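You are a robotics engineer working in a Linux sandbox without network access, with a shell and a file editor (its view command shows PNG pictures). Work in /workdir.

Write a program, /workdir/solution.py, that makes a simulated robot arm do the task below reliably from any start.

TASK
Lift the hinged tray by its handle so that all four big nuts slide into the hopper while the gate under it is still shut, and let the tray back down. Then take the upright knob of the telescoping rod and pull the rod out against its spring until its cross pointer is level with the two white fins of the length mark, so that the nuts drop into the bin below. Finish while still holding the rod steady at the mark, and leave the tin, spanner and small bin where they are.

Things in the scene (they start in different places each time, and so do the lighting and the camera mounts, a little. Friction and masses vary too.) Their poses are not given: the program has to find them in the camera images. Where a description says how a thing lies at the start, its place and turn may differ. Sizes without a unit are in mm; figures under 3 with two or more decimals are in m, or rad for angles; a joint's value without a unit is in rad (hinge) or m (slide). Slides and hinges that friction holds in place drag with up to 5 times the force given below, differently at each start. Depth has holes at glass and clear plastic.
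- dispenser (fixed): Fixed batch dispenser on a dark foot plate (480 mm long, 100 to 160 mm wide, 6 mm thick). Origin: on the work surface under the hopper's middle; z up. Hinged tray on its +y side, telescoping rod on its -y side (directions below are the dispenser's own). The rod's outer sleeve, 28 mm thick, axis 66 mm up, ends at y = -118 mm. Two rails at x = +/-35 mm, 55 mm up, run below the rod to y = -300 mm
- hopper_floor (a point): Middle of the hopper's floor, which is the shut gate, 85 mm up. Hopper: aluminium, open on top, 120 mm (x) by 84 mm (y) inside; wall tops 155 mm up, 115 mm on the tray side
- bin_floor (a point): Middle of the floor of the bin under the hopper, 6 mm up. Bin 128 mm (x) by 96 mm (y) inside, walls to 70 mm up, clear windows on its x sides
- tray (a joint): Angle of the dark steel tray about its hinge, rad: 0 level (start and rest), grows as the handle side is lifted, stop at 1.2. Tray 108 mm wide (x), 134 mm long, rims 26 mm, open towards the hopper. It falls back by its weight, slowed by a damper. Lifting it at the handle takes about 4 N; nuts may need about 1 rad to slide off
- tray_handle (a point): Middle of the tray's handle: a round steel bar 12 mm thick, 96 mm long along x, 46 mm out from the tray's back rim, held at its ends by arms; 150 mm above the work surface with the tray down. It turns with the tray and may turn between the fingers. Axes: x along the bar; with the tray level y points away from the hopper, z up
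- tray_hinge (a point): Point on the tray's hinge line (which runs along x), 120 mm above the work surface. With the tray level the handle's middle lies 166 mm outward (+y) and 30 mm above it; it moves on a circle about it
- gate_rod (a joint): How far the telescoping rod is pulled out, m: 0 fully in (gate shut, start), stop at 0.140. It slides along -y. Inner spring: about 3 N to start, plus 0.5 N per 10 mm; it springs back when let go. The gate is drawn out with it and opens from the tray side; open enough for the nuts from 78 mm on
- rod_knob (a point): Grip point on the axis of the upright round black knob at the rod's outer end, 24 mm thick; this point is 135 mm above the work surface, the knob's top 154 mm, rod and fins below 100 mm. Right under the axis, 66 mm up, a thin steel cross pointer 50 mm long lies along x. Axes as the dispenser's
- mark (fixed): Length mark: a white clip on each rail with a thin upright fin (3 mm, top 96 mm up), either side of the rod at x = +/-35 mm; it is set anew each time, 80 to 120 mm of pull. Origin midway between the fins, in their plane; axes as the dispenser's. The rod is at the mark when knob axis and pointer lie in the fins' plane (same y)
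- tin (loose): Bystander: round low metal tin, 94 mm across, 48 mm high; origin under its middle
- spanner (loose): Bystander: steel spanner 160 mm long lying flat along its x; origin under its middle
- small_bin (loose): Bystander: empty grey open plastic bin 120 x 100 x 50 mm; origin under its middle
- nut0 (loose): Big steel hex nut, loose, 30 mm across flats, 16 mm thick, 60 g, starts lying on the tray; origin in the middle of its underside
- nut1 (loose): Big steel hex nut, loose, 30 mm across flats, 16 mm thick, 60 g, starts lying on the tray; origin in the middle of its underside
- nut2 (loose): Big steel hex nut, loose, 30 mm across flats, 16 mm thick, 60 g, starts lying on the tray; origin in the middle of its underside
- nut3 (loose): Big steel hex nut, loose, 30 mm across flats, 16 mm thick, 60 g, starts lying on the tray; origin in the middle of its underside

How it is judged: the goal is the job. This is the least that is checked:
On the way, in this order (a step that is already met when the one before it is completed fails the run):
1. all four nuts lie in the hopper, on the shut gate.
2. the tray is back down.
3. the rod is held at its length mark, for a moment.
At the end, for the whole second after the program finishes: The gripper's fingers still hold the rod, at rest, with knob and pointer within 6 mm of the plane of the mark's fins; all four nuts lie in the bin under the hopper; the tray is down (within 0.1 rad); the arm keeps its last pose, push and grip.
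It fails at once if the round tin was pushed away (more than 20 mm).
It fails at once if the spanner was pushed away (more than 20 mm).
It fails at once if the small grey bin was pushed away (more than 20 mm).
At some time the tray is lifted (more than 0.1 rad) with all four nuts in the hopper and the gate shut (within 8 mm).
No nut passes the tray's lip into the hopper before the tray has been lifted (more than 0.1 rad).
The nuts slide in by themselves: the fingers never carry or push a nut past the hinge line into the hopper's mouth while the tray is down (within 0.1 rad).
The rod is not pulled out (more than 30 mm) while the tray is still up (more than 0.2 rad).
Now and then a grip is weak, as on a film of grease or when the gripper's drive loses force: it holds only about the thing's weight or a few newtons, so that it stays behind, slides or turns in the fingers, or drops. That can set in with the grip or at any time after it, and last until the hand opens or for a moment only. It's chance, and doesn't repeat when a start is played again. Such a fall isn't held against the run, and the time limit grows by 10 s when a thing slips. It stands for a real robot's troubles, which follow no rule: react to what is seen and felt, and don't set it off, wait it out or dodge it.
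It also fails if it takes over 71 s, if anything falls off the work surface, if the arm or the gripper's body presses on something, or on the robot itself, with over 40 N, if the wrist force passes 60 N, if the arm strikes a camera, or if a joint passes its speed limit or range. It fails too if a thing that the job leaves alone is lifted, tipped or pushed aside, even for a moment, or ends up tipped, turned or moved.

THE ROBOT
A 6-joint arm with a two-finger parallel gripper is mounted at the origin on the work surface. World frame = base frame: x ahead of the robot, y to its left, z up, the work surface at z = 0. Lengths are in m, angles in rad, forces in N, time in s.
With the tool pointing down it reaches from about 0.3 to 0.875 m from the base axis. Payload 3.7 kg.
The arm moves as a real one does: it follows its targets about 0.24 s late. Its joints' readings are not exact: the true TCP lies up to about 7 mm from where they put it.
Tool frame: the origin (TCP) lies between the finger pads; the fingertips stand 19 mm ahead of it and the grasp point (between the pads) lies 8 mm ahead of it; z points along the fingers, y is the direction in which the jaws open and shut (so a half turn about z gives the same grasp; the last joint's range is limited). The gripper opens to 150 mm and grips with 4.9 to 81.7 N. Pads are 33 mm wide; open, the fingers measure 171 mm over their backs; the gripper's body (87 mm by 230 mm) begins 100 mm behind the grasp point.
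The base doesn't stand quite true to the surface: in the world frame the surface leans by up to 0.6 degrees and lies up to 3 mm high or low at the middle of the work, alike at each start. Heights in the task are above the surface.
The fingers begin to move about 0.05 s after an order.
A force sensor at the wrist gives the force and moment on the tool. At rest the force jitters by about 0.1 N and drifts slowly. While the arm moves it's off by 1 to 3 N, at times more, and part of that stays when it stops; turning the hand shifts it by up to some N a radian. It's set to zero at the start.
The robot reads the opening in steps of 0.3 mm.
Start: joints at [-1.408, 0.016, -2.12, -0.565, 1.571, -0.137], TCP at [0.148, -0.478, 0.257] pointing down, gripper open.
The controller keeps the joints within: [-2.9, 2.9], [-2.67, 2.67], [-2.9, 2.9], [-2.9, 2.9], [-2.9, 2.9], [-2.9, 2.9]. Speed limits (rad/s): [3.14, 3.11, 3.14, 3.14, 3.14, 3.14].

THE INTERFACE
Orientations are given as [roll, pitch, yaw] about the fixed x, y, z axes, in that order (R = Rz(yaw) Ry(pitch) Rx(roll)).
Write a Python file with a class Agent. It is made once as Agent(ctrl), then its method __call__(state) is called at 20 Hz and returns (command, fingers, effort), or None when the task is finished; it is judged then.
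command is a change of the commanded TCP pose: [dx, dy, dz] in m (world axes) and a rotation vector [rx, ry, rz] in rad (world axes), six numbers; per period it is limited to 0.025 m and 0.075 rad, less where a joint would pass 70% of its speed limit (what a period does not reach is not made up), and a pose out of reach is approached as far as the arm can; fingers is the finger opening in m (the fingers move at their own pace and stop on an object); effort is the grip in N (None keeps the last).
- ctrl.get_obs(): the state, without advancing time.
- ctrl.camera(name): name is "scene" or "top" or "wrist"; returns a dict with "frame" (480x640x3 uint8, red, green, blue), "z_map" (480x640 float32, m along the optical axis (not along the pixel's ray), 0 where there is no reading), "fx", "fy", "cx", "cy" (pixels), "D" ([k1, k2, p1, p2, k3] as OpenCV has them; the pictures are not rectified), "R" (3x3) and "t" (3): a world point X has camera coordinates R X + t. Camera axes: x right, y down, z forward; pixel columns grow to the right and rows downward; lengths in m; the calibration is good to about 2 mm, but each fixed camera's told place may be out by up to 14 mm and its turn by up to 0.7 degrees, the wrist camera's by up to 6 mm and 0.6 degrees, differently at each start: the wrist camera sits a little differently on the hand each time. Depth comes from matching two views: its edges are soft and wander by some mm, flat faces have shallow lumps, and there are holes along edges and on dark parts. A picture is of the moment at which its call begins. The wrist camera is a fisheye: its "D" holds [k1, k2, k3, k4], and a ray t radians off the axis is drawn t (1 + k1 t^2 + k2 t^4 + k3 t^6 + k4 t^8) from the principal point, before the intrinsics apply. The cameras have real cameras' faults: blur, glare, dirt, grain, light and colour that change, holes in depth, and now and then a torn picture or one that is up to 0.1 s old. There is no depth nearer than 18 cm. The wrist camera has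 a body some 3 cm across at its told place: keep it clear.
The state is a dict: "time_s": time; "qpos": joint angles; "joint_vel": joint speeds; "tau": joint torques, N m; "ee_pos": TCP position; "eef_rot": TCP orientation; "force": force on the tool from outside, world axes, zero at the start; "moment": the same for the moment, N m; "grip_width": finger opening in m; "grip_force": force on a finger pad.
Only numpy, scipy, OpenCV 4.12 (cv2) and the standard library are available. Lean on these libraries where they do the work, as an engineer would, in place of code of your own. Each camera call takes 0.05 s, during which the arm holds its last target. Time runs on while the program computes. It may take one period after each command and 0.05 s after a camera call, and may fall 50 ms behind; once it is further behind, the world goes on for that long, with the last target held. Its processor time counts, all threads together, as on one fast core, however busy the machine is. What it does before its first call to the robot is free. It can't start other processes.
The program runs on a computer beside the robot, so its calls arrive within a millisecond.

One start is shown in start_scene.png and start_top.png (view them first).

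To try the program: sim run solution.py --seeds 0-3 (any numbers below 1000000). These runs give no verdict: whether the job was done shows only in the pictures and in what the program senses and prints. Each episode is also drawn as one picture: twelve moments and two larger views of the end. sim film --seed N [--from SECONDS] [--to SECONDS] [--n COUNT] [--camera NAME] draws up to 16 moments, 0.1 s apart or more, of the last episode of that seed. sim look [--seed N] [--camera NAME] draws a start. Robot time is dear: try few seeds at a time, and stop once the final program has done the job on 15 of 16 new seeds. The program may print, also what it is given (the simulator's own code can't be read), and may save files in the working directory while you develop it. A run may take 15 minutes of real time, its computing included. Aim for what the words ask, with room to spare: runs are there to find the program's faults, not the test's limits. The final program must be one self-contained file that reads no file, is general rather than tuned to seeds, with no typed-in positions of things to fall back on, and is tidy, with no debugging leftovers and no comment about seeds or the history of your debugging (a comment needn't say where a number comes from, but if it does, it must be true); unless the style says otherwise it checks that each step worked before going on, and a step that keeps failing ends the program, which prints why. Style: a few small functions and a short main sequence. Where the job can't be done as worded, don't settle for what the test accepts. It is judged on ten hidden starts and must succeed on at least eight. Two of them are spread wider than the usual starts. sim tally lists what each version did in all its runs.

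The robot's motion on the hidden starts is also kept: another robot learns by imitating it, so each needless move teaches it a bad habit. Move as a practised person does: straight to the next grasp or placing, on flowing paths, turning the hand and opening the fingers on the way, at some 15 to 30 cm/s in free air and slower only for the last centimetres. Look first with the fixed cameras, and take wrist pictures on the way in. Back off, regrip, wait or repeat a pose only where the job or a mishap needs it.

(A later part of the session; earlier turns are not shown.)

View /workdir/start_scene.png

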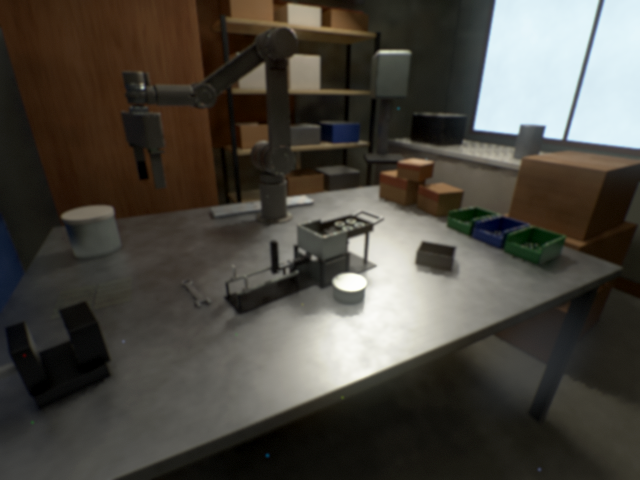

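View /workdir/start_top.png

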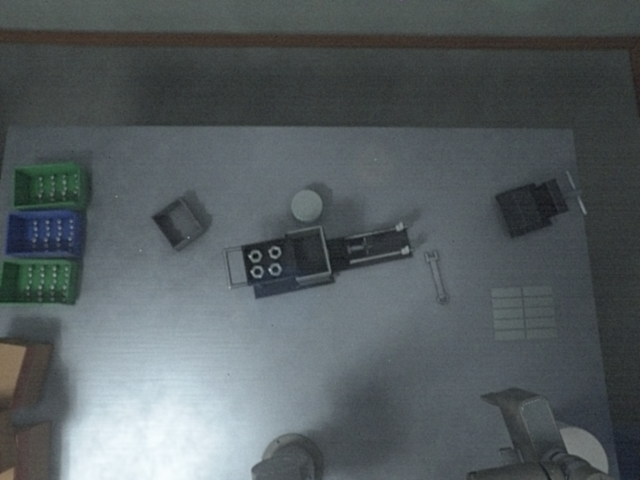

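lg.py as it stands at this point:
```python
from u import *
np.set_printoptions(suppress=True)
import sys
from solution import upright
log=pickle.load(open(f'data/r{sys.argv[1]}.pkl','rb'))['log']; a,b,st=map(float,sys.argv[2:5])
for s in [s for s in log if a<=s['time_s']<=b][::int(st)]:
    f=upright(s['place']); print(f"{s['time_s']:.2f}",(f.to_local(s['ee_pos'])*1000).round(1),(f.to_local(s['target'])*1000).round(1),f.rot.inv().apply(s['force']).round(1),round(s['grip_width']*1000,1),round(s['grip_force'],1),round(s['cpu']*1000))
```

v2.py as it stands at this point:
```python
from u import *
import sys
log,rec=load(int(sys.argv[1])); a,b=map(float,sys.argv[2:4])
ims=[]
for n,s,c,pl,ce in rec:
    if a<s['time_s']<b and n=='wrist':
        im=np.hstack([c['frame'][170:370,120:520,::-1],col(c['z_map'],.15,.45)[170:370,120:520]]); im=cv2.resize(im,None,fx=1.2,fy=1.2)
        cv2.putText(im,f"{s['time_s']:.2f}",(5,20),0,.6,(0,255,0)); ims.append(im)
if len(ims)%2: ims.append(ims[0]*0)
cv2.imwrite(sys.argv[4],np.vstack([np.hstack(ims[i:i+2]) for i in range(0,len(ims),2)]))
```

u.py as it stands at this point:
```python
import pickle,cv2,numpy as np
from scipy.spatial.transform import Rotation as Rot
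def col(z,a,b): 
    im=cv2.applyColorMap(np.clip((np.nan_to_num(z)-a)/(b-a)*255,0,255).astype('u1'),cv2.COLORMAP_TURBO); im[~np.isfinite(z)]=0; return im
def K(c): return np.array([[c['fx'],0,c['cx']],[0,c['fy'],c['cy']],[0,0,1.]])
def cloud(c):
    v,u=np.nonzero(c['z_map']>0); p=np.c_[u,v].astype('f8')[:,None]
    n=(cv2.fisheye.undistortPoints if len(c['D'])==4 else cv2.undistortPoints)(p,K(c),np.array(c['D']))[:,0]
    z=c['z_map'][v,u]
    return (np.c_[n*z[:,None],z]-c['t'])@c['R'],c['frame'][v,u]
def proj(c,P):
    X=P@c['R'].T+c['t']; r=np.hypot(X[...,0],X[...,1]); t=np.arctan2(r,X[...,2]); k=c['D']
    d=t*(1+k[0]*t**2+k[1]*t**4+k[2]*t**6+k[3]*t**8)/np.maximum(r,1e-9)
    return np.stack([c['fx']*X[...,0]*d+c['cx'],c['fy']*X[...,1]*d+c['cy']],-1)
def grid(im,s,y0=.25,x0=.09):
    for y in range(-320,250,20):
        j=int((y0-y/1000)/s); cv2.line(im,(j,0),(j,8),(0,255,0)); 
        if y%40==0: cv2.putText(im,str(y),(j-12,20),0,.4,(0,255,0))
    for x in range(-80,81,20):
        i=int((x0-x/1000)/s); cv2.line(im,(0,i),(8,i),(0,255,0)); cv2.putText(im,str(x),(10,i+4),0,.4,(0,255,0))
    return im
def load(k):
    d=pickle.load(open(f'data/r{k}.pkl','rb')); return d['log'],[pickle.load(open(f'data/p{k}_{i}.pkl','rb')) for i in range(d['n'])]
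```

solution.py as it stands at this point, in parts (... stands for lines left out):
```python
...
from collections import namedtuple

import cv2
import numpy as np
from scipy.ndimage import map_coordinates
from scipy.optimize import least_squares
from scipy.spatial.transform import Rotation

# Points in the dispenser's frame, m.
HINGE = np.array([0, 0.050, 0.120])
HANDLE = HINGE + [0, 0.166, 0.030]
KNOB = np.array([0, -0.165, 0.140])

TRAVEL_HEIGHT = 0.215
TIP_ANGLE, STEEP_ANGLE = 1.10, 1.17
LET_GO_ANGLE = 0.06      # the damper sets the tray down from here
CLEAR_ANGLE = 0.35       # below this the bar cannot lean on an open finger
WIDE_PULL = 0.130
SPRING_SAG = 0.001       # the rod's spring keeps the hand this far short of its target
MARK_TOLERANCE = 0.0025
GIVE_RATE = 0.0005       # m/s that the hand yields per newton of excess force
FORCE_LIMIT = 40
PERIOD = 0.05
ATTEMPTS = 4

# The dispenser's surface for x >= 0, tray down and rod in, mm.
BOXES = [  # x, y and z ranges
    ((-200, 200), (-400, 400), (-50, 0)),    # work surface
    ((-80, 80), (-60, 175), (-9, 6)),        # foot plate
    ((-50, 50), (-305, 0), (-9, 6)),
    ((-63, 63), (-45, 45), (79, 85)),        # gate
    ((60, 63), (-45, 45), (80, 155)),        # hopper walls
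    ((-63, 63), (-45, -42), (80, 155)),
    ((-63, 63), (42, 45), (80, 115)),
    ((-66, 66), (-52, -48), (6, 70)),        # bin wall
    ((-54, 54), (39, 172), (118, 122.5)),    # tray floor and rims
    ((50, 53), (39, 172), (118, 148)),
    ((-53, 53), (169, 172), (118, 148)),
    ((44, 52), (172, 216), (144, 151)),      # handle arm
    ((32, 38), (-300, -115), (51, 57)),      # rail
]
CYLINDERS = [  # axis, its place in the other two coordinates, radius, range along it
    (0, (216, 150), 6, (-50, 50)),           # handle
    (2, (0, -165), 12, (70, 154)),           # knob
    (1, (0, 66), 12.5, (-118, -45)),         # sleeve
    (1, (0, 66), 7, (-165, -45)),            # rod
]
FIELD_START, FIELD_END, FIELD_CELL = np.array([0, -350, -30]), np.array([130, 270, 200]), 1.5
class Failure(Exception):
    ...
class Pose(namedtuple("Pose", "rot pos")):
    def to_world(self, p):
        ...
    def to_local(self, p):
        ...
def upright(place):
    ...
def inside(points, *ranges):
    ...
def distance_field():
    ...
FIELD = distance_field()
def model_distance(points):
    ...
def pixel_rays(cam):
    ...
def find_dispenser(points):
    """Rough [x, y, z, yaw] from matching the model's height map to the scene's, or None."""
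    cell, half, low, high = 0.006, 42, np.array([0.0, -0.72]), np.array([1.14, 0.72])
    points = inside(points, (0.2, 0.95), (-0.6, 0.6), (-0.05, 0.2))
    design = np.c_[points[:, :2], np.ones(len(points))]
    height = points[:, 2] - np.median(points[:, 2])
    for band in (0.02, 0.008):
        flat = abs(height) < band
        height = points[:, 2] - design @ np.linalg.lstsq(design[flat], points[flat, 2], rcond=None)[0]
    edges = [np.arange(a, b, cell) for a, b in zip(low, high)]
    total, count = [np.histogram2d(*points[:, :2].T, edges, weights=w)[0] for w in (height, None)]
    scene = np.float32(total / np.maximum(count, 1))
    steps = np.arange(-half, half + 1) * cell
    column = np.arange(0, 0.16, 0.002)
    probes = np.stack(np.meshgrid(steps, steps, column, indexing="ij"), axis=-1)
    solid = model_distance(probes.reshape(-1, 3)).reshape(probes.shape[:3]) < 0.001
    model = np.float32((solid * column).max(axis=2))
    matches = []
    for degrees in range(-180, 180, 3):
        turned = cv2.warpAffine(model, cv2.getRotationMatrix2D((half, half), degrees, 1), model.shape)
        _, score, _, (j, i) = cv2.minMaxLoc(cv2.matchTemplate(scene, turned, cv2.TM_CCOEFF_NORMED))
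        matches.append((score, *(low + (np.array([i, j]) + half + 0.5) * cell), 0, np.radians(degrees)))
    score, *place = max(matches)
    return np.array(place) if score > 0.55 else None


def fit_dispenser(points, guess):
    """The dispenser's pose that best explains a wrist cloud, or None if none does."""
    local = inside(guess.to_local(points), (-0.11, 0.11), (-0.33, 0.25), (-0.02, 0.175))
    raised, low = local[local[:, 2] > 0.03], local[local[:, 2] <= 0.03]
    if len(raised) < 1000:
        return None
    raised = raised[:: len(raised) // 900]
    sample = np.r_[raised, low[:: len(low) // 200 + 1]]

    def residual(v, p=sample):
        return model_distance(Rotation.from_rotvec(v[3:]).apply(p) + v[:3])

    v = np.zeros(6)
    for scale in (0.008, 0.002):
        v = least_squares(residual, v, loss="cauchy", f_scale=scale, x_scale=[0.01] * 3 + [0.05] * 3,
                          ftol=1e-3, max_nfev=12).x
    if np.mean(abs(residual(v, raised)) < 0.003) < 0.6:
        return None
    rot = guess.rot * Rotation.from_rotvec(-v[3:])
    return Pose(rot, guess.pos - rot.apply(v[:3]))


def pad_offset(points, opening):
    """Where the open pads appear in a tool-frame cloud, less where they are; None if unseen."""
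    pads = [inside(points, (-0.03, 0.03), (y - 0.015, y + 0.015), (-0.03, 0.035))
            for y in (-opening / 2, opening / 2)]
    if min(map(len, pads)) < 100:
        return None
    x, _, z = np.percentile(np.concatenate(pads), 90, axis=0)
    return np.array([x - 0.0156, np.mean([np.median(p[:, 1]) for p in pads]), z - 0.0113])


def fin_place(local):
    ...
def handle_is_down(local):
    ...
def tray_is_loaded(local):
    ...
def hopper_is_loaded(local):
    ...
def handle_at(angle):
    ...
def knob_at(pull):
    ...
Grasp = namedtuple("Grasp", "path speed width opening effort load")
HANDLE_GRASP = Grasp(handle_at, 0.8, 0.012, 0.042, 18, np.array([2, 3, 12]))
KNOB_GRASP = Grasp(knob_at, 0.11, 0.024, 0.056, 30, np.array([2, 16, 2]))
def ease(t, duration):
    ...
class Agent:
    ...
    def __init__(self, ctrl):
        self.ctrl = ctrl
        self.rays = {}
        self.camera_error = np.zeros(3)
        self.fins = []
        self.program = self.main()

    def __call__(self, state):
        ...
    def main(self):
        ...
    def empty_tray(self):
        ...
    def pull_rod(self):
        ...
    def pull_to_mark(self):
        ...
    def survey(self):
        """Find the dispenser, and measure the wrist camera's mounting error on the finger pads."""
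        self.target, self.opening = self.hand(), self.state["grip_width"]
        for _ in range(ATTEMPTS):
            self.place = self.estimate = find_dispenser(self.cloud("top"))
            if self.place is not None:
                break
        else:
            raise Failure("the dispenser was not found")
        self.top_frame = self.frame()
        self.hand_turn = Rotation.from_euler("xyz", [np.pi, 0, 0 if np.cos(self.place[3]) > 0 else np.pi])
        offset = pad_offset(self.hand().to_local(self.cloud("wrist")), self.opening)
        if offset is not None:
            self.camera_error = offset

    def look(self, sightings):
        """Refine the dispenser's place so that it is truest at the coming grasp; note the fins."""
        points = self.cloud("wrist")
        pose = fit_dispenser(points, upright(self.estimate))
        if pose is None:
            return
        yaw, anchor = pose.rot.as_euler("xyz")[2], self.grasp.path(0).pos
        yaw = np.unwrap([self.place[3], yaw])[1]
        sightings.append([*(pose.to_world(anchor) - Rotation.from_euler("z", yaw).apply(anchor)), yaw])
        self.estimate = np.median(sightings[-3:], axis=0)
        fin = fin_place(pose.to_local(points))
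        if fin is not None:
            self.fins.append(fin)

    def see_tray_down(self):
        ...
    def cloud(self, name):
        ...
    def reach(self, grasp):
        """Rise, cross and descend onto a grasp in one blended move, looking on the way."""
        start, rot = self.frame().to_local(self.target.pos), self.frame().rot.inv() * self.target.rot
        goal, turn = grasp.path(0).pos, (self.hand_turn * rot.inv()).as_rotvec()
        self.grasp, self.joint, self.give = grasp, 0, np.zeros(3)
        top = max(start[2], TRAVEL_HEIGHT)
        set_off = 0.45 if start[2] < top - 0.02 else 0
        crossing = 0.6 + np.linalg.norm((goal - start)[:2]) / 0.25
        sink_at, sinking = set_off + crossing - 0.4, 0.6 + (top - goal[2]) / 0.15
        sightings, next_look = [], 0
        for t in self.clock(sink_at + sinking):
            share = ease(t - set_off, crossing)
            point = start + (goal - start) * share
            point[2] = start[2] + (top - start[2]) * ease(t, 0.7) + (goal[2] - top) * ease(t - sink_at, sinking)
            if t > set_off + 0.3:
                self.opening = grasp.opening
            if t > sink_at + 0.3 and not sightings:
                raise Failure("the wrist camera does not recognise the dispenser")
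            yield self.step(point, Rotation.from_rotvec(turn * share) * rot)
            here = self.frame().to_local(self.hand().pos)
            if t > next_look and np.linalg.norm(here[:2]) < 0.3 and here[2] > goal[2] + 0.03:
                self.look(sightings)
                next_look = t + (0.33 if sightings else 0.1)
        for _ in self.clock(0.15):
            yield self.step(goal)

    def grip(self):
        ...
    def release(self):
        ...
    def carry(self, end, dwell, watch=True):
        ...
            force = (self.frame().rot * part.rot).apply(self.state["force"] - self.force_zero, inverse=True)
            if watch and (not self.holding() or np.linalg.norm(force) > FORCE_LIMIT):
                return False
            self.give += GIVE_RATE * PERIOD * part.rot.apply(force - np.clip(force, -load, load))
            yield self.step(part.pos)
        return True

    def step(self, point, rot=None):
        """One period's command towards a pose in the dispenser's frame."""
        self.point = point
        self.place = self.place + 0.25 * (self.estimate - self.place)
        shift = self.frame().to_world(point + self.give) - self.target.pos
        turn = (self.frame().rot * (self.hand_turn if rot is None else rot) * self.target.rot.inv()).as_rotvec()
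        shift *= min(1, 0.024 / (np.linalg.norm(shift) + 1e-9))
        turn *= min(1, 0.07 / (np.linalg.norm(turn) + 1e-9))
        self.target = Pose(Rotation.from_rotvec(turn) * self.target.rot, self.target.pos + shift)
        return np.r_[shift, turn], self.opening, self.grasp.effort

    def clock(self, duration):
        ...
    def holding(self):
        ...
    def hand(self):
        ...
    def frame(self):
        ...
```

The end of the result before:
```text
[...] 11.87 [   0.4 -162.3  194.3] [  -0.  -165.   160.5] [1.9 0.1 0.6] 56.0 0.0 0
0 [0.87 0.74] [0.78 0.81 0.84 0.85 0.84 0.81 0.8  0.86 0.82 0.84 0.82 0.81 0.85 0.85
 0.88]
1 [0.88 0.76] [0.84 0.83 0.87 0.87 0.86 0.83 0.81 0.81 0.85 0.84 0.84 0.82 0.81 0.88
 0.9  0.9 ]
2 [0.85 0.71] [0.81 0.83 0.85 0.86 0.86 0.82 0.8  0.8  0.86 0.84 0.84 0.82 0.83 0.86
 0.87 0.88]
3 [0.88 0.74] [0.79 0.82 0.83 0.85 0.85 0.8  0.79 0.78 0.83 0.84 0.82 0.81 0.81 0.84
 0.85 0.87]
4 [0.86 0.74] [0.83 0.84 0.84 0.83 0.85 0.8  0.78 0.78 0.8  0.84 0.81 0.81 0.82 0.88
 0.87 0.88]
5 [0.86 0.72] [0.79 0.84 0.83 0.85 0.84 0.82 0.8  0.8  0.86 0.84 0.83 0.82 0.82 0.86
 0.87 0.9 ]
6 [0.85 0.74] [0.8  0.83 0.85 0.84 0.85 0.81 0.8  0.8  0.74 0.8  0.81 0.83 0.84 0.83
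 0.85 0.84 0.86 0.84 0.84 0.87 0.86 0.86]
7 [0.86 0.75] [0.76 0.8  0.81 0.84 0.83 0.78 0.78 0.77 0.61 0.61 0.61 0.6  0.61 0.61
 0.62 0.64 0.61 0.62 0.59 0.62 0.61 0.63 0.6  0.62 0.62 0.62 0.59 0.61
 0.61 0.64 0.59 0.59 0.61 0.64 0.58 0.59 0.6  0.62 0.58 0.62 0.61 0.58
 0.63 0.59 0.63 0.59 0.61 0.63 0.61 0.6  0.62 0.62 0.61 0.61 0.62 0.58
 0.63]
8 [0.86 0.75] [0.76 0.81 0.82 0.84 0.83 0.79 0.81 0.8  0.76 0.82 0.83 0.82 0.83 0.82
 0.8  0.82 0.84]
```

```bash
cd /workdir; python3 - <<'E'
s=open('solution.py').read()
def rep(a,b):
    global s
    assert s.count(a)>=1,a
    s=s.replace(a,b)
rep('range(-180, 180, 3)','range(-90, 91, 3)')
rep('''        self.hand_turn = Rotation.from_euler("xyz", [np.pi, 0, 0 if np.cos(self.place[3]) > 0 else np.pi])
''','')
rep('self.hand_turn','HAND_DOWN')
rep('''        yaw = np.unwrap([self.place[3], yaw])[1]
''','')
rep('''    def step(self, point, rot=None):''','''    def step(self, point, rot=HAND_DOWN):''')
rep('(HAND_DOWN if rot is None else rot)','rot')
rep('''0.140])
''','''0.140])
HAND_DOWN = Rotation.from_euler("x", np.pi)
''')
rep('# Points in the dispenser\'s frame, m.','# Grasp geometry in the dispenser\'s frame, m.')
rep('< 0.003) < 0.6:','< 0.003) < 0.66:')
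rep('''    x, _, z = np.percentile(np.concatenate(pads), 90, axis=0)
    return np.array([x - 0.0156, np.mean([np.median(p[:, 1]) for p in pads]), z - 0.0113])''','''    x, _, z = np.percentile(np.concatenate(pads), 90, axis=0)
    return np.array([x, np.mean([np.median(p[:, 1]) for p in pads]), z]) - PAD_CORNER''')
rep('''ATTEMPTS = 4
''','''ATTEMPTS = 4
PAD_CORNER = np.array([0.0156, 0, 0.0113])  # where depth shows the pads' corner, tool frame
''')
rep('''        self.fins = []
''','''        self.fins = []                       # every sighting of the mark's y
        self.estimate = self.place = None    # dispenser's [x, y, z, yaw]: latest, and smoothed for moving
''')
rep('''            point[2] = start[2] + (top - start[2]) * ease(t, 0.7) + (goal[2] - top) * ease(t - sink_at, sinking)
''','''            point[2] = start[2] + (top - start[2]) * ease(t, 0.7)
            point[2] += (goal[2] - top) * ease(t - sink_at, sinking)
''')
open('solution.py','w').write(s)
E
cat solution.py; cat solution.py wrap.txt > devf.py; echo "TIP_ANGLE=0.3" >> devf.py; sim run devf.py --seeds 9; python3 lg.py 9 11.5 14.5 3
```

```text
"""Tip a tray of nuts into the dispenser's hopper, then pull the gate rod out to its length mark.

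The top camera finds the dispenser, and wrist depth pictures taken on the way refine its pose.
The hand points down throughout, with its jaws along the dispenser's y axis.
"""
from collections import namedtuple

import cv2
import numpy as np
from scipy.ndimage import map_coordinates
from scipy.optimize import least_squares
from scipy.spatial.transform import Rotation

# Grasp geometry in the dispenser's frame, m.
HINGE = np.array([0, 0.050, 0.120])
HANDLE = HINGE + [0, 0.166, 0.030]
KNOB = np.array([0, -0.165, 0.140])
HAND_DOWN = Rotation.from_euler("x", np.pi)

TRAVEL_HEIGHT = 0.215
TIP_ANGLE, STEEP_ANGLE = 1.10, 1.17
LET_GO_ANGLE = 0.06      # the damper sets the tray down from here
CLEAR_ANGLE = 0.35       # below this the bar cannot lean on an open finger
WIDE_PULL = 0.130
SPRING_SAG = 0.001       # the rod's spring keeps the hand this far short of its target
MARK_TOLERANCE = 0.0025
GIVE_RATE = 0.0005       # m/s that the hand yields per newton of excess force
FORCE_LIMIT = 40
PERIOD = 0.05
ATTEMPTS = 4
PAD_CORNER = np.array([0.0156, 0, 0.0113])  # where depth shows the pads' corner, tool frame

# The dispenser's surface for x >= 0, tray down and rod in, mm.
BOXES = [  # x, y and z ranges
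    ((-200, 200), (-400, 400), (-50, 0)),    # work surface
    ((-80, 80), (-60, 175), (-9, 6)),        # foot plate
    ((-50, 50), (-305, 0), (-9, 6)),
    ((-63, 63), (-45, 45), (79, 85)),        # gate
    ((60, 63), (-45, 45), (80, 155)),        # hopper walls
    ((-63, 63), (-45, -42), (80, 155)),
    ((-63, 63), (42, 45), (80, 115)),
    ((-66, 66), (-52, -48), (6, 70)),        # bin wall
    ((-54, 54), (39, 172), (118, 122.5)),    # tray floor and rims
    ((50, 53), (39, 172), (118, 148)),
    ((-53, 53), (169, 172), (118, 148)),
    ((44, 52), (172, 216), (144, 151)),      # handle arm
    ((32, 38), (-300, -115), (51, 57)),      # rail
]
CYLINDERS = [  # axis, its place in the other two coordinates, radius, range along it
    (0, (216, 150), 6, (-50, 50)),           # handle
    (2, (0, -165), 12, (70, 154)),           # knob
    (1, (0, 66), 12.5, (-118, -45)),         # sleeve
    (1, (0, 66), 7, (-165, -45)),            # rod
]
FIELD_START, FIELD_END, FIELD_CELL = np.array([0, -350, -30]), np.array([130, 270, 200]), 1.5


class Failure(Exception):
    """A step cannot be completed."""


class Pose(namedtuple("Pose", "rot pos")):
    def to_world(self, p):
        return self.rot.apply(p) + self.pos

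    def to_local(self, p):
        return self.rot.apply(p - self.pos, inverse=True)


def upright(place):
    """The pose of an [x, y, z, yaw]."""
    return Pose(Rotation.from_euler("z", place[3]), place[:3])


def inside(points, *ranges):
    low, high = np.transpose(ranges)
    return points[((points > low) & (points < high)).all(axis=1)]


def distance_field():
    """Signed distance to the dispenser's surface on a grid, m."""
    grid = np.ix_(*[np.arange(a, b, FIELD_CELL, dtype="f4") for a, b in zip(FIELD_START, FIELD_END)])
    solids = [[abs(g - (a + b) / 2) - (b - a) / 2 for g, (a, b) in zip(grid, box)] for box in BOXES]
    for axis, (cu, cv), radius, (a, b) in CYLINDERS:
        u, v = [g for i, g in enumerate(grid) if i != axis]
        solids.append([np.hypot(u - cu, v - cv) - radius, abs(grid[axis] - (a + b) / 2) - (b - a) / 2])
    field = np.inf
    for gaps in solids:
        outer = np.sqrt(sum(np.maximum(g, 0) ** 2 for g in gaps))
        field = np.minimum(field, outer + np.minimum(np.max(np.broadcast_arrays(*gaps), axis=0), 0))
    return field / 1000


FIELD = distance_field()


def model_distance(points):
    mirrored = np.c_[abs(points[:, 0]), points[:, 1:]]
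    cells = (mirrored * 1000 - FIELD_START) / FIELD_CELL
    return map_coordinates(FIELD, cells.T, output=float, order=1, mode="nearest")


def pixel_rays(cam):
    """Each pixel's ray in camera axes, scaled to z = 1."""
    matrix = np.array([[cam["fx"], 0, cam["cx"]], [0, cam["fy"], cam["cy"]], [0, 0, 1]])
    rows, cols = np.indices(cam["z_map"].shape, dtype=float)
    undistort = cv2.fisheye.undistortPoints if len(cam["D"]) == 4 else cv2.undistortPoints
    flat = undistort(np.dstack([cols, rows]).reshape(-1, 1, 2), matrix, np.asarray(cam["D"], float))
    return np.dstack([flat.reshape(*rows.shape, 2), np.ones(rows.shape)])


def find_dispenser(points):
    """Rough [x, y, z, yaw] from matching the model's height map to the scene's, or None."""
    cell, half, low, high = 0.006, 42, np.array([0.0, -0.72]), np.array([1.14, 0.72])
    points = inside(points, (0.2, 0.95), (-0.6, 0.6), (-0.05, 0.2))
    design = np.c_[points[:, :2], np.ones(len(points))]
    height = points[:, 2] - np.median(points[:, 2])
    for band in (0.02, 0.008):
        flat = abs(height) < band
        height = points[:, 2] - design @ np.linalg.lstsq(design[flat], points[flat, 2], rcond=None)[0]
    edges = [np.arange(a, b, cell) for a, b in zip(low, high)]
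    total, count = [np.histogram2d(*points[:, :2].T, edges, weights=w)[0] for w in (height, None)]
    scene = np.float32(total / np.maximum(count, 1))
    steps = np.arange(-half, half + 1) * cell
    column = np.arange(0, 0.16, 0.002)
    probes = np.stack(np.meshgrid(steps, steps, column, indexing="ij"), axis=-1)
    solid = model_distance(probes.reshape(-1, 3)).reshape(probes.shape[:3]) < 0.001
    model = np.float32((solid * column).max(axis=2))
    matches = []
    for degrees in range(-90, 91, 3):
        turned = cv2.warpAffine(model, cv2.getRotationMatrix2D((half, half), degrees, 1), model.shape)
        _, score, _, (j, i) = cv2.minMaxLoc(cv2.matchTemplate(scene, turned, cv2.TM_CCOEFF_NORMED))
        matches.append((score, *(low + (np.array([i, j]) + half + 0.5) * cell), 0, np.radians(degrees)))
    score, *place = max(matches)
    return np.array(place) if score > 0.55 else None


def fit_dispenser(points, guess):
    """The dispenser's pose that best explains a wrist cloud, or None if none does."""
    local = inside(guess.to_local(points), (-0.11, 0.11), (-0.33, 0.25), (-0.02, 0.175))
    raised, low = local[local[:, 2] > 0.03], local[local[:, 2] <= 0.03]
    if len(raised) < 1000:
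        return None
    raised = raised[:: len(raised) // 900]
    sample = np.r_[raised, low[:: len(low) // 200 + 1]]

    def residual(v, p=sample):
        return model_distance(Rotation.from_rotvec(v[3:]).apply(p) + v[:3])

    v = np.zeros(6)
    for scale in (0.008, 0.002):
        v = least_squares(residual, v, loss="cauchy", f_scale=scale, x_scale=[0.01] * 3 + [0.05] * 3,
                          ftol=1e-3, max_nfev=12).x
    if np.mean(abs(residual(v, raised)) < 0.003) < 0.66:
        return None
    rot = guess.rot * Rotation.from_rotvec(-v[3:])
    return Pose(rot, guess.pos - rot.apply(v[:3]))


def pad_offset(points, opening):
    """Where the open pads appear in a tool-frame cloud, less where they are; None if unseen."""
    pads = [inside(points, (-0.03, 0.03), (y - 0.015, y + 0.015), (-0.03, 0.035))
            for y in (-opening / 2, opening / 2)]
    if min(map(len, pads)) < 100:
        return None
    x, _, z = np.percentile(np.concatenate(pads), 90, axis=0)
    return np.array([x, np.mean([np.median(p[:, 1]) for p in pads]), z]) - PAD_CORNER


def fin_place(local):
    """The y of the mark's fins in a dispenser-frame cloud, or None."""
    fins = inside(np.c_[abs(local[:, 0]), local[:, 1:]], (0.026, 0.044), (-0.295, -0.235), (0.068, 0.1))
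    if len(fins) < 15:
        return None
    y = np.median(fins[:, 1])
    return np.median(fins[abs(fins[:, 1] - y) < 0.005, 1])


def handle_is_down(local):
    return len(inside(local, (0.022, 0.040), (0.205, 0.227), (0.142, 0.163))) > 40


def tray_is_loaded(local):
    """Whether anything stands out from the level tray's floor."""
    heights = inside(local, (-0.04, 0.04), (0.05, 0.16), (0.11, 0.15))[:, 2]
    if len(heights) < 500:
        raise Failure("the tray's floor cannot be seen")
    return np.mean(heights > np.percentile(heights, 25) + 0.010) > 0.02


def hopper_is_loaded(local):
    """Whether anything is left at gate height in the hopper, in a cloud from the top camera."""
    surface = np.median(inside(local, (-0.2, 0.2), (-0.2, 0.2), (-0.04, 0.04))[:, 2])
    return len(inside(local - [0, 0, surface], (-0.042, 0.042), (-0.026, 0.026), (0.08, 0.14))) > 30


def handle_at(angle):
    rot = Rotation.from_euler("x", angle)
    return Pose(rot, HINGE + rot.apply(HANDLE - HINGE))


def knob_at(pull):
    return Pose(Rotation.identity(), KNOB - [0, pull, 0])


# `path` gives the part's pose for a value of its joint, which is moved at `speed`.
# `load` is the force expected along the part's x, y and z; the hand yields to anything more.
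Grasp = namedtuple("Grasp", "path speed width opening effort load")
HANDLE_GRASP = Grasp(handle_at, 0.8, 0.012, 0.042, 18, np.array([2, 3, 12]))
KNOB_GRASP = Grasp(knob_at, 0.11, 0.024, 0.056, 30, np.array([2, 16, 2]))


def ease(t, duration):
    """Share of a move done at time t: speed up, cruise, slow down."""
    ramp = min(0.6, duration / 2)
    t = np.clip(t, 0, duration)
    up, down = min(t, ramp), max(t - duration + ramp, 0)
    return (t - up + (up ** 2 - down ** 2) / (2 * ramp)) / (duration - ramp)


class Agent:
    """Runs `main` as a generator: each yield is one period's command."""

    def __init__(self, ctrl):
        self.ctrl = ctrl
        self.rays = {}
        self.camera_error = np.zeros(3)
        self.fins = []                       # every sighting of the mark's y
        self.estimate = self.place = None    # dispenser's [x, y, z, yaw]: latest, and smoothed for moving
        self.program = self.main()

    def __call__(self, state):
        self.state = state
        try:
            return next(self.program, None)
        except Failure as why:
            print(f"Stopped: {why}")
            return None

    def main(self):
        self.survey()
        yield from self.empty_tray()
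        yield from self.pull_rod()
        print("Done: tray and hopper are empty and the rod is held at its mark.")

    # The job

    def empty_tray(self):
        angle, dwell = TIP_ANGLE, 0.2
        for _ in range(ATTEMPTS):
            yield from self.reach(HANDLE_GRASP)
            held = ((yield from self.grip())
                    and (yield from self.carry(angle, dwell))
                    and (yield from self.carry(LET_GO_ANGLE, 0.1)))
            yield from self.release()
            if not held:
                print("Lost the grip on the handle.")
                if self.joint > CLEAR_ANGLE:
                    yield from self.carry(CLEAR_ANGLE, 0, watch=False)
            if not tray_is_loaded((yield from self.see_tray_down())):
                return
            if held:
                print("Nuts are still on the tray: tipping it further.")
                angle, dwell = STEEP_ANGLE, 1.0
        raise Failure("the tray could not be emptied")

    def pull_rod(self):
        at_knob = False
        for _ in range(ATTEMPTS):
            if not at_knob:
                yield from self.reach(KNOB_GRASP)
            if (yield from self.grip()) and (yield from self.pull_to_mark()):
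                return
            print("Lost the grip on the knob.")
            at_knob = self.state["grip_width"] > KNOB_GRASP.width - 0.002
            if at_knob:
                yield from self.carry(0, 0.2, watch=False)
            yield from self.release()
        raise Failure("the rod could not be held at its mark")

    def pull_to_mark(self):
        """Pull until hand and fins are level and the hopper is empty; False if the grip fails."""
        if not self.fins:
            raise Failure("the length mark was not seen")
        mark = np.median(self.fins)
        pull = KNOB[1] - mark + SPRING_SAG
        for _ in range(ATTEMPTS):
            if not (yield from self.carry(pull, 0.5)):
                return False
            mark = fin_place(self.frame().to_local(self.cloud("wrist"))) or mark
            short = self.frame().to_local(self.hand().pos)[1] - mark
            if abs(short) > MARK_TOLERANCE:
                pull = min(pull + short, WIDE_PULL)
            elif hopper_is_loaded(self.top_frame.to_local(self.cloud("top"))):
                print("A nut is left in the hopper: opening the gate wider.")
                if not (yield from self.carry(WIDE_PULL, 0.5)):
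                    return False
            else:
                self.state = self.ctrl.get_obs()
                return self.holding() and self.state["grip_force"] > KNOB_GRASP.effort / 2
        raise Failure("the rod does not settle at its mark with the hopper empty")

    # Looking

    def survey(self):
        """Find the dispenser, and measure the wrist camera's mounting error on the finger pads."""
        self.target, self.opening = self.hand(), self.state["grip_width"]
        for _ in range(ATTEMPTS):
            self.place = self.estimate = find_dispenser(self.cloud("top"))
            if self.place is not None:
                break
        else:
            raise Failure("the dispenser was not found")
        self.top_frame = self.frame()
        offset = pad_offset(self.hand().to_local(self.cloud("wrist")), self.opening)
        if offset is not None:
            self.camera_error = offset

    def look(self, sightings):
        """Refine the dispenser's place so that it is truest at the coming grasp; note the fins."""
        points = self.cloud("wrist")
        pose = fit_dispenser(points, upright(self.estimate))
        if pose is None:
            return
        yaw, anchor = pose.rot.as_euler("xyz")[2], self.grasp.path(0).pos
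        sightings.append([*(pose.to_world(anchor) - Rotation.from_euler("z", yaw).apply(anchor)), yaw])
        self.estimate = np.median(sightings[-3:], axis=0)
        fin = fin_place(pose.to_local(points))
        if fin is not None:
            self.fins.append(fin)

    def see_tray_down(self):
        """Wait until the tray is seen to be down; return that cloud in the dispenser's frame."""
        for _ in self.clock(5):
            local = self.frame().to_local(self.cloud("wrist"))
            if handle_is_down(local):
                return local
            yield self.step(self.point)
        raise Failure("the tray does not come down")

    def cloud(self, name):
        cam = self.ctrl.camera(name)
        if name not in self.rays:
            self.rays[name] = pixel_rays(cam)
        seen = cam["z_map"] > 0
        points = (self.rays[name][seen] * cam["z_map"][seen, None] - cam["t"]) @ cam["R"]
        return points - self.hand().rot.apply(self.camera_error) if name == "wrist" else points

    # Moving

    def reach(self, grasp):
        """Rise, cross and descend onto a grasp in one blended move, looking on the way."""
        start, rot = self.frame().to_local(self.target.pos), self.frame().rot.inv() * self.target.rot
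        goal, turn = grasp.path(0).pos, (HAND_DOWN * rot.inv()).as_rotvec()
        self.grasp, self.joint, self.give = grasp, 0, np.zeros(3)
        top = max(start[2], TRAVEL_HEIGHT)
        set_off = 0.45 if start[2] < top - 0.02 else 0
        crossing = 0.6 + np.linalg.norm((goal - start)[:2]) / 0.25
        sink_at, sinking = set_off + crossing - 0.4, 0.6 + (top - goal[2]) / 0.15
        sightings, next_look = [], 0
        for t in self.clock(sink_at + sinking):
            share = ease(t - set_off, crossing)
            point = start + (goal - start) * share
            point[2] = start[2] + (top - start[2]) * ease(t, 0.7)
            point[2] += (goal[2] - top) * ease(t - sink_at, sinking)
            if t > set_off + 0.3:
                self.opening = grasp.opening
            if t > sink_at + 0.3 and not sightings:
                raise Failure("the wrist camera does not recognise the dispenser")
            yield self.step(point, Rotation.from_rotvec(turn * share) * rot)
            here = self.frame().to_local(self.hand().pos)
            if t > next_look and np.linalg.norm(here[:2]) < 0.3 and here[2] > goal[2] + 0.03:
                self.look(sightings)
                next_look = t + (0.33 if sightings else 0.1)
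        for _ in self.clock(0.15):
            yield self.step(goal)

    def grip(self):
        """Close the fingers; True if they stop on something of the right width."""
        self.opening, self.force_zero = 0, np.array(self.state["force"])
        for _ in self.clock(1):
            yield self.step(self.point)
            if self.holding() and self.state["grip_force"] > 1:
                return True
        return False

    def release(self):
        self.opening = self.grasp.opening
        for t in self.clock(1):
            yield self.step(self.point)
            if t > 0.12 and self.state["grip_width"] > self.opening - 0.015:
                return

    def carry(self, end, dwell, watch=True):
        """Move the held part's joint to `end`, yielding where it binds; False if the grip fails."""
        start, load = self.joint, self.grasp.load
        duration = 0.5 + abs(end - start) / self.grasp.speed
        for t in self.clock(duration + dwell):
            self.joint = start + (end - start) * ease(t, duration)
            part = self.grasp.path(self.joint)
            force = (self.frame().rot * part.rot).apply(self.state["force"] - self.force_zero, inverse=True)
            if watch and (not self.holding() or np.linalg.norm(force) > FORCE_LIMIT):
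                return False
            self.give += GIVE_RATE * PERIOD * part.rot.apply(force - np.clip(force, -load, load))
            yield self.step(part.pos)
        return True

    def step(self, point, rot=HAND_DOWN):
        """One period's command towards a pose in the dispenser's frame."""
        self.point = point
        self.place = self.place + 0.25 * (self.estimate - self.place)
        shift = self.frame().to_world(point + self.give) - self.target.pos
        turn = (self.frame().rot * rot * self.target.rot.inv()).as_rotvec()
        shift *= min(1, 0.024 / (np.linalg.norm(shift) + 1e-9))
        turn *= min(1, 0.07 / (np.linalg.norm(turn) + 1e-9))
        self.target = Pose(Rotation.from_rotvec(turn) * self.target.rot, self.target.pos + shift)
        return np.r_[shift, turn], self.opening, self.grasp.effort

    def clock(self, duration):
        """The time at the end of each coming period, counted from now, up to `duration`."""
        start, t = self.ctrl.get_obs()["time_s"], 0
        while t < duration - 1e-6:
            t = self.ctrl.get_obs()["time_s"] - start + PERIOD
            yield t

    def holding(self):
        return abs(self.state["grip_width"] - self.grasp.width) < 0.004

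    def hand(self):
        return Pose(Rotation.from_euler("xyz", self.state["eef_rot"]), np.array(self.state["ee_pos"]))

    def frame(self):
        return upright(self.place)
seed 9: ran (14.96 s, 0.11 s of it while the program computed)
  peaks (forces smoothed over 0.04 s; joint_speed as a share of its limit): {'wrist_N': 10.85, 'joint_speed': 0.22}
  printed:
    Done: tray and hopper are empty and the rod is held at its mark.
    log 9 end 13.41
seed 9 drawn, picture: /workdir/pics/film_24_9.png
1 run
11.51 [   0.2 -165.5  141.7] [   0. -165.  140.] [-0.4  0.7  0.2] 37.0 0.0 1
11.66 [   0.3 -165.2  141.4] [  -0.1 -166.1  140.2] [-4.2  4.1  5.2] 23.5 30.0 1
11.81 [   0.3 -165.2  141.4] [  -0.2 -171.6  140.4] [-3.2  4.7  4.7] 23.5 30.0 0
11.96 [   0.3 -167.3  141.4] [  -0.2 -181.9  140.6] [-1.8  5.   4.4] 23.5 30.0 1
12.11 [   0.2 -174.   141.4] [  -0.2 -197.   140.8] [-0.9  6.9  2.1] 23.5 30.0 1
12.26 [   0.3 -185.   141.3] [  -0.2 -215.5  140.8] [0.  5.4 2.2] 23.5 30.0 0
12.41 [   0.3 -200.   141.3] [  -0.2 -230.7  140.9] [-0.7  8.   2.7] 23.5 30.0 1
12.56 [   0.3 -216.3  141.3] [  -0.2 -241.1  140.9] [0.3 7.8 2.3] 23.5 30.0 0
12.71 [   0.3 -230.   141.2] [  -0.2 -246.8  140.9] [1.2 7.9 1.5] 23.5 30.0 1
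12.86 [   0.2 -239.7  141.2] [  -0.2 -247.9  140.9] [1.5 7.9 1.8] 23.5 30.0 1
13.01 [   0.2 -244.8  141.1] [  -0.2 -247.9  140.9] [1.4 8.4 2.1] 23.5 30.0 1
13.16 [   0.1 -246.6  141.1] [  -0.2 -247.9  140.9] [1.1 8.3 1.5] 23.5 30.0 1
13.31 [   0.1 -247.1  141.1] [  -0.2 -247.9  140.9] [1.4 8.2 1.3] 23.5 30.0 1
```

```bash
cd /workdir; python3 v2.py 9 4 11 a.png
```

View /workdir/a.png

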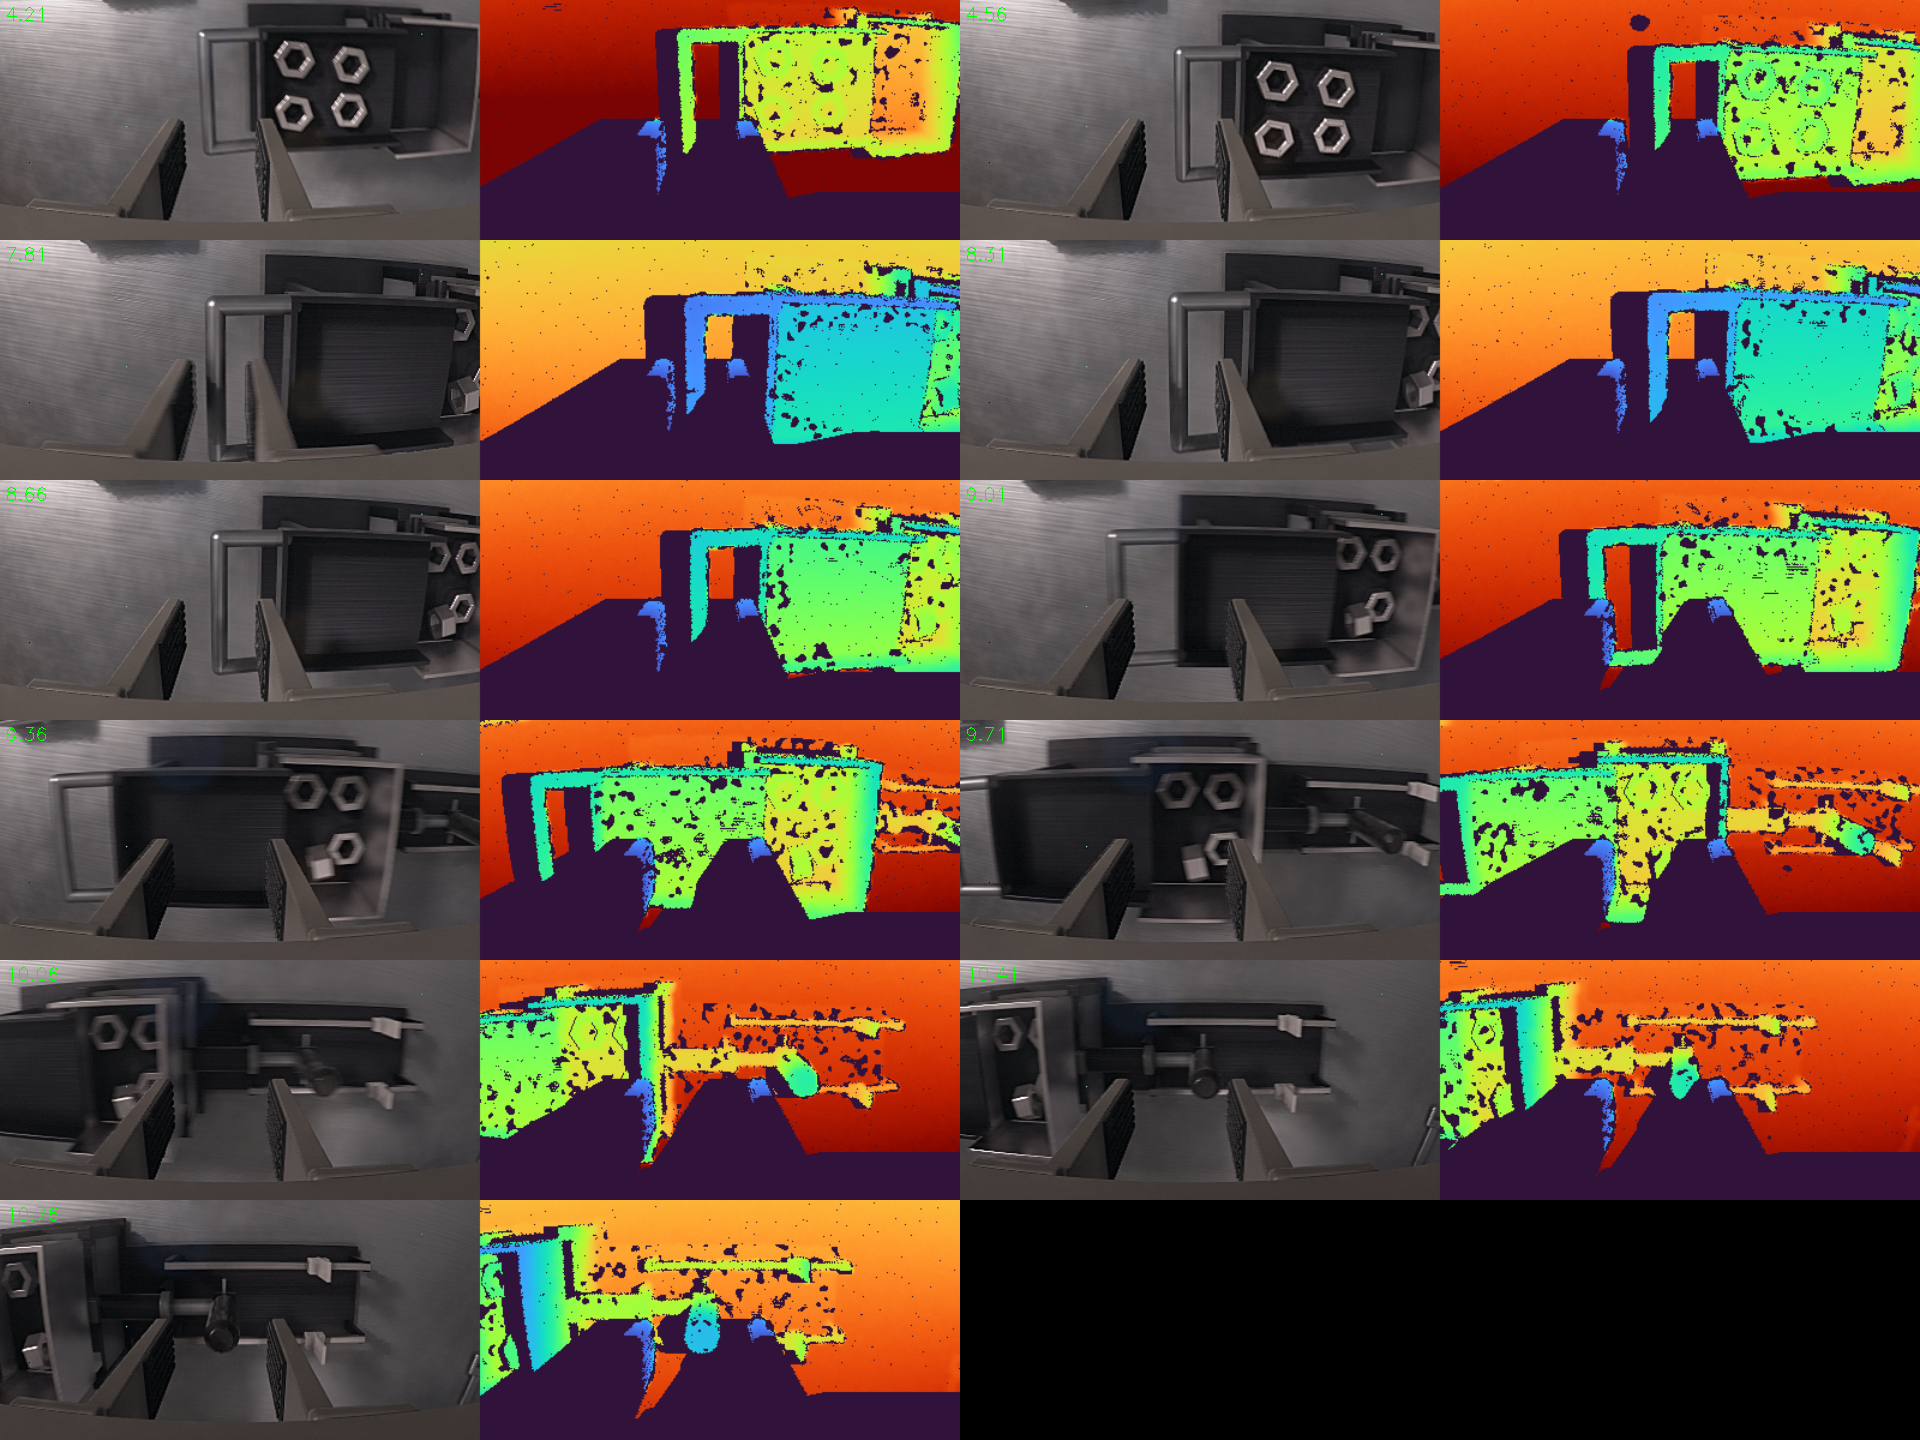

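```bash
cd /workdir; sed -i 's/+ 0.010) > 0.02$/+ 0.010) > 0.01/; s/^# The dispenser.s surface for x >= 0, tray down and rod in, mm./# The dispenser'"'"'s shape for x >= 0, tray down and rod in, mm./' solution.py; cat solution.py wrap.txt > devf.py; echo "TIP_ANGLE=0.12" >> devf.py; sim run devf.py --seeds 10; python3 lg.py 10 10.5 14.5 4
cat > chk.py <<'E'
from u import *
from solution import *
import sys
for k in map(int,sys.argv[1:]):
    log,rec=load(k); o=[]; tf=upright(find_dispenser(cloud(rec[0][2])[0]))
    for n,s,c,pl,ce in rec[2:-3]:
        if n=='top':
            L=tf.to_local(cloud(c)[0]); L[:,2]-=np.median(inside(L,(-.2,.2),(-.2,.2),(-.04,.04))[:,2]); o.append(('hop',len(inside(L,(-.042,.042),(-.026,.026),(.08,.14)))))
        else:
            h=upright(pl).to_local(s['ee_pos'])
            if h[1]>.2 and h[2]<.175:
                L=upright(pl).to_local(cloud(c)[0]-Rot.from_euler('xyz',s['eef_rot']).apply(ce)); z=inside(L,(-.04,.04),(.05,.16),(.11,.15))[:,2]
                o.append((round(s['time_s'],1),len(inside(L,(.022,.04),(.205,.227),(.142,.163))),round(float(np.mean(z>np.percentile(z,25)+.01)),4)))
    print(k,o)
E
python3 chk.py 6 9 10
```

```text
seed 10: ran (22.0 s, 0.1 s of it while the program computed)
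  peaks (forces smoothed over 0.04 s; joint_speed as a share of its limit): {'wrist_N': 19.38, 'joint_speed': 0.19}
  printed:
    Nuts are still on the tray: tipping it further.
    Done: tray and hopper are empty and the rod is held at its mark.
    log 10 end 20.45
seed 10 drawn, picture: /workdir/pics/film_25_10.png
1 run
10.50 [ -0.1 185.5 222.5] [  1.1 153.7 253.2] [-1.6  6.6  0.2] 11.9 18.0 1
10.70 [ -0.1 167.1 244.1] [  0.7 129.8 269.3] [-7.2  9.6  3.6] 11.9 18.0 1
10.90 [ -0.4 145.9 262.6] [ -0.2 107.8 280.2] [-12.8  12.3   9.9] 11.9 17.9 0
11.10 [ -0.5 122.2 276. ] [ -1.   93.8 285.5] [-9.3  7.5  8.8] 11.9 18.0 0
11.30 [ -0.6 103.5 283.5] [ -1.5  88.6 287.1] [-4.1  2.9  3.2] 11.9 18.0 1
11.50 [ -0.8  93.4 286.9] [ -1.6  88.7 287.2] [-1.6  2.3  3.1] 11.9 18.0 0
11.70 [ -0.9  89.6 288. ] [ -1.6  88.7 287.4] [0.2 2.2 3.2] 11.9 18.0 0
11.90 [ -1.   88.6 288.3] [ -1.6  88.8 287.5] [2.4 2.1 2.6] 11.9 18.0 1
12.10 [ -1.   88.2 288.4] [ -1.4  88.8 287.5] [5.  1.9 2.4] 11.9 18.0 0
12.30 [ -1.   88.2 288.4] [ -1.1  88.8 287.6] [5.7 2.  2.8] 11.9 18.0 1
12.50 [ -1.   88.1 288.4] [ -0.7  91.5 287.1] [5.8 1.9 3.2] 11.9 18.0 1
12.70 [ -1.   88.6 288.4] [ -0.4 103.2 283.8] [4.2 0.2 1.2] 11.9 18.0 0
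12.90 [ -0.8  97.2 285.9] [ -0.4 123.5 275.8] [ 0.7 -0.6  3.8] 11.9 18.0 1
13.10 [ -0.5 114.7 279.1] [ -0.4 148.4 261.5] [-0.2 -1.9  1.6] 11.9 18.0 1
13.30 [ -0.1 137.9 267.2] [ -0.4 170.7 242.8] [-1.2 -2.5  1.3] 11.9 18.0 1
13.50 [  0.3 161.  251. ] [ -0.4 189.4 220.6] [-0.1 -0.9  2. ] 11.9 18.0 0
13.70 [  0.6 180.9 230.6] [ -0.4 203.9 196. ] [ 2.2 -0.9  0.5] 11.9 18.0 1
13.90 [  0.7 196.8 207.2] [ -0.2 211.9 176.3] [ 5.6 -0.9 -0.5] 11.9 18.0 1
14.10 [  0.9 207.  185.8] [  0.2 215.1 165.3] [ 7.3 -2.5 -0.7] 11.9 18.0 1
14.30 [  1.  211.9 171.1] [  0.7 215.7 163.1] [ 6.9 -2.1 -0.6] 11.9 18.0 0
14.50 [  0.4 214.3 164.3] [  0.8 215.7 163.1] [ 0.3 -1.  -0.8] 15.5 0.0 1
6 [(13.2, 396, 0.0), (13.6, 379, 0.0), ('hop', 0)]
9 [(7.8, 383, 0.0), (8.3, 382, 0.0), ('hop', 0)]
10 [(7.2, 370, 0.3458), (14.6, 382, 0.0), (15.1, 302, 0.0), ('hop', 0)]
```

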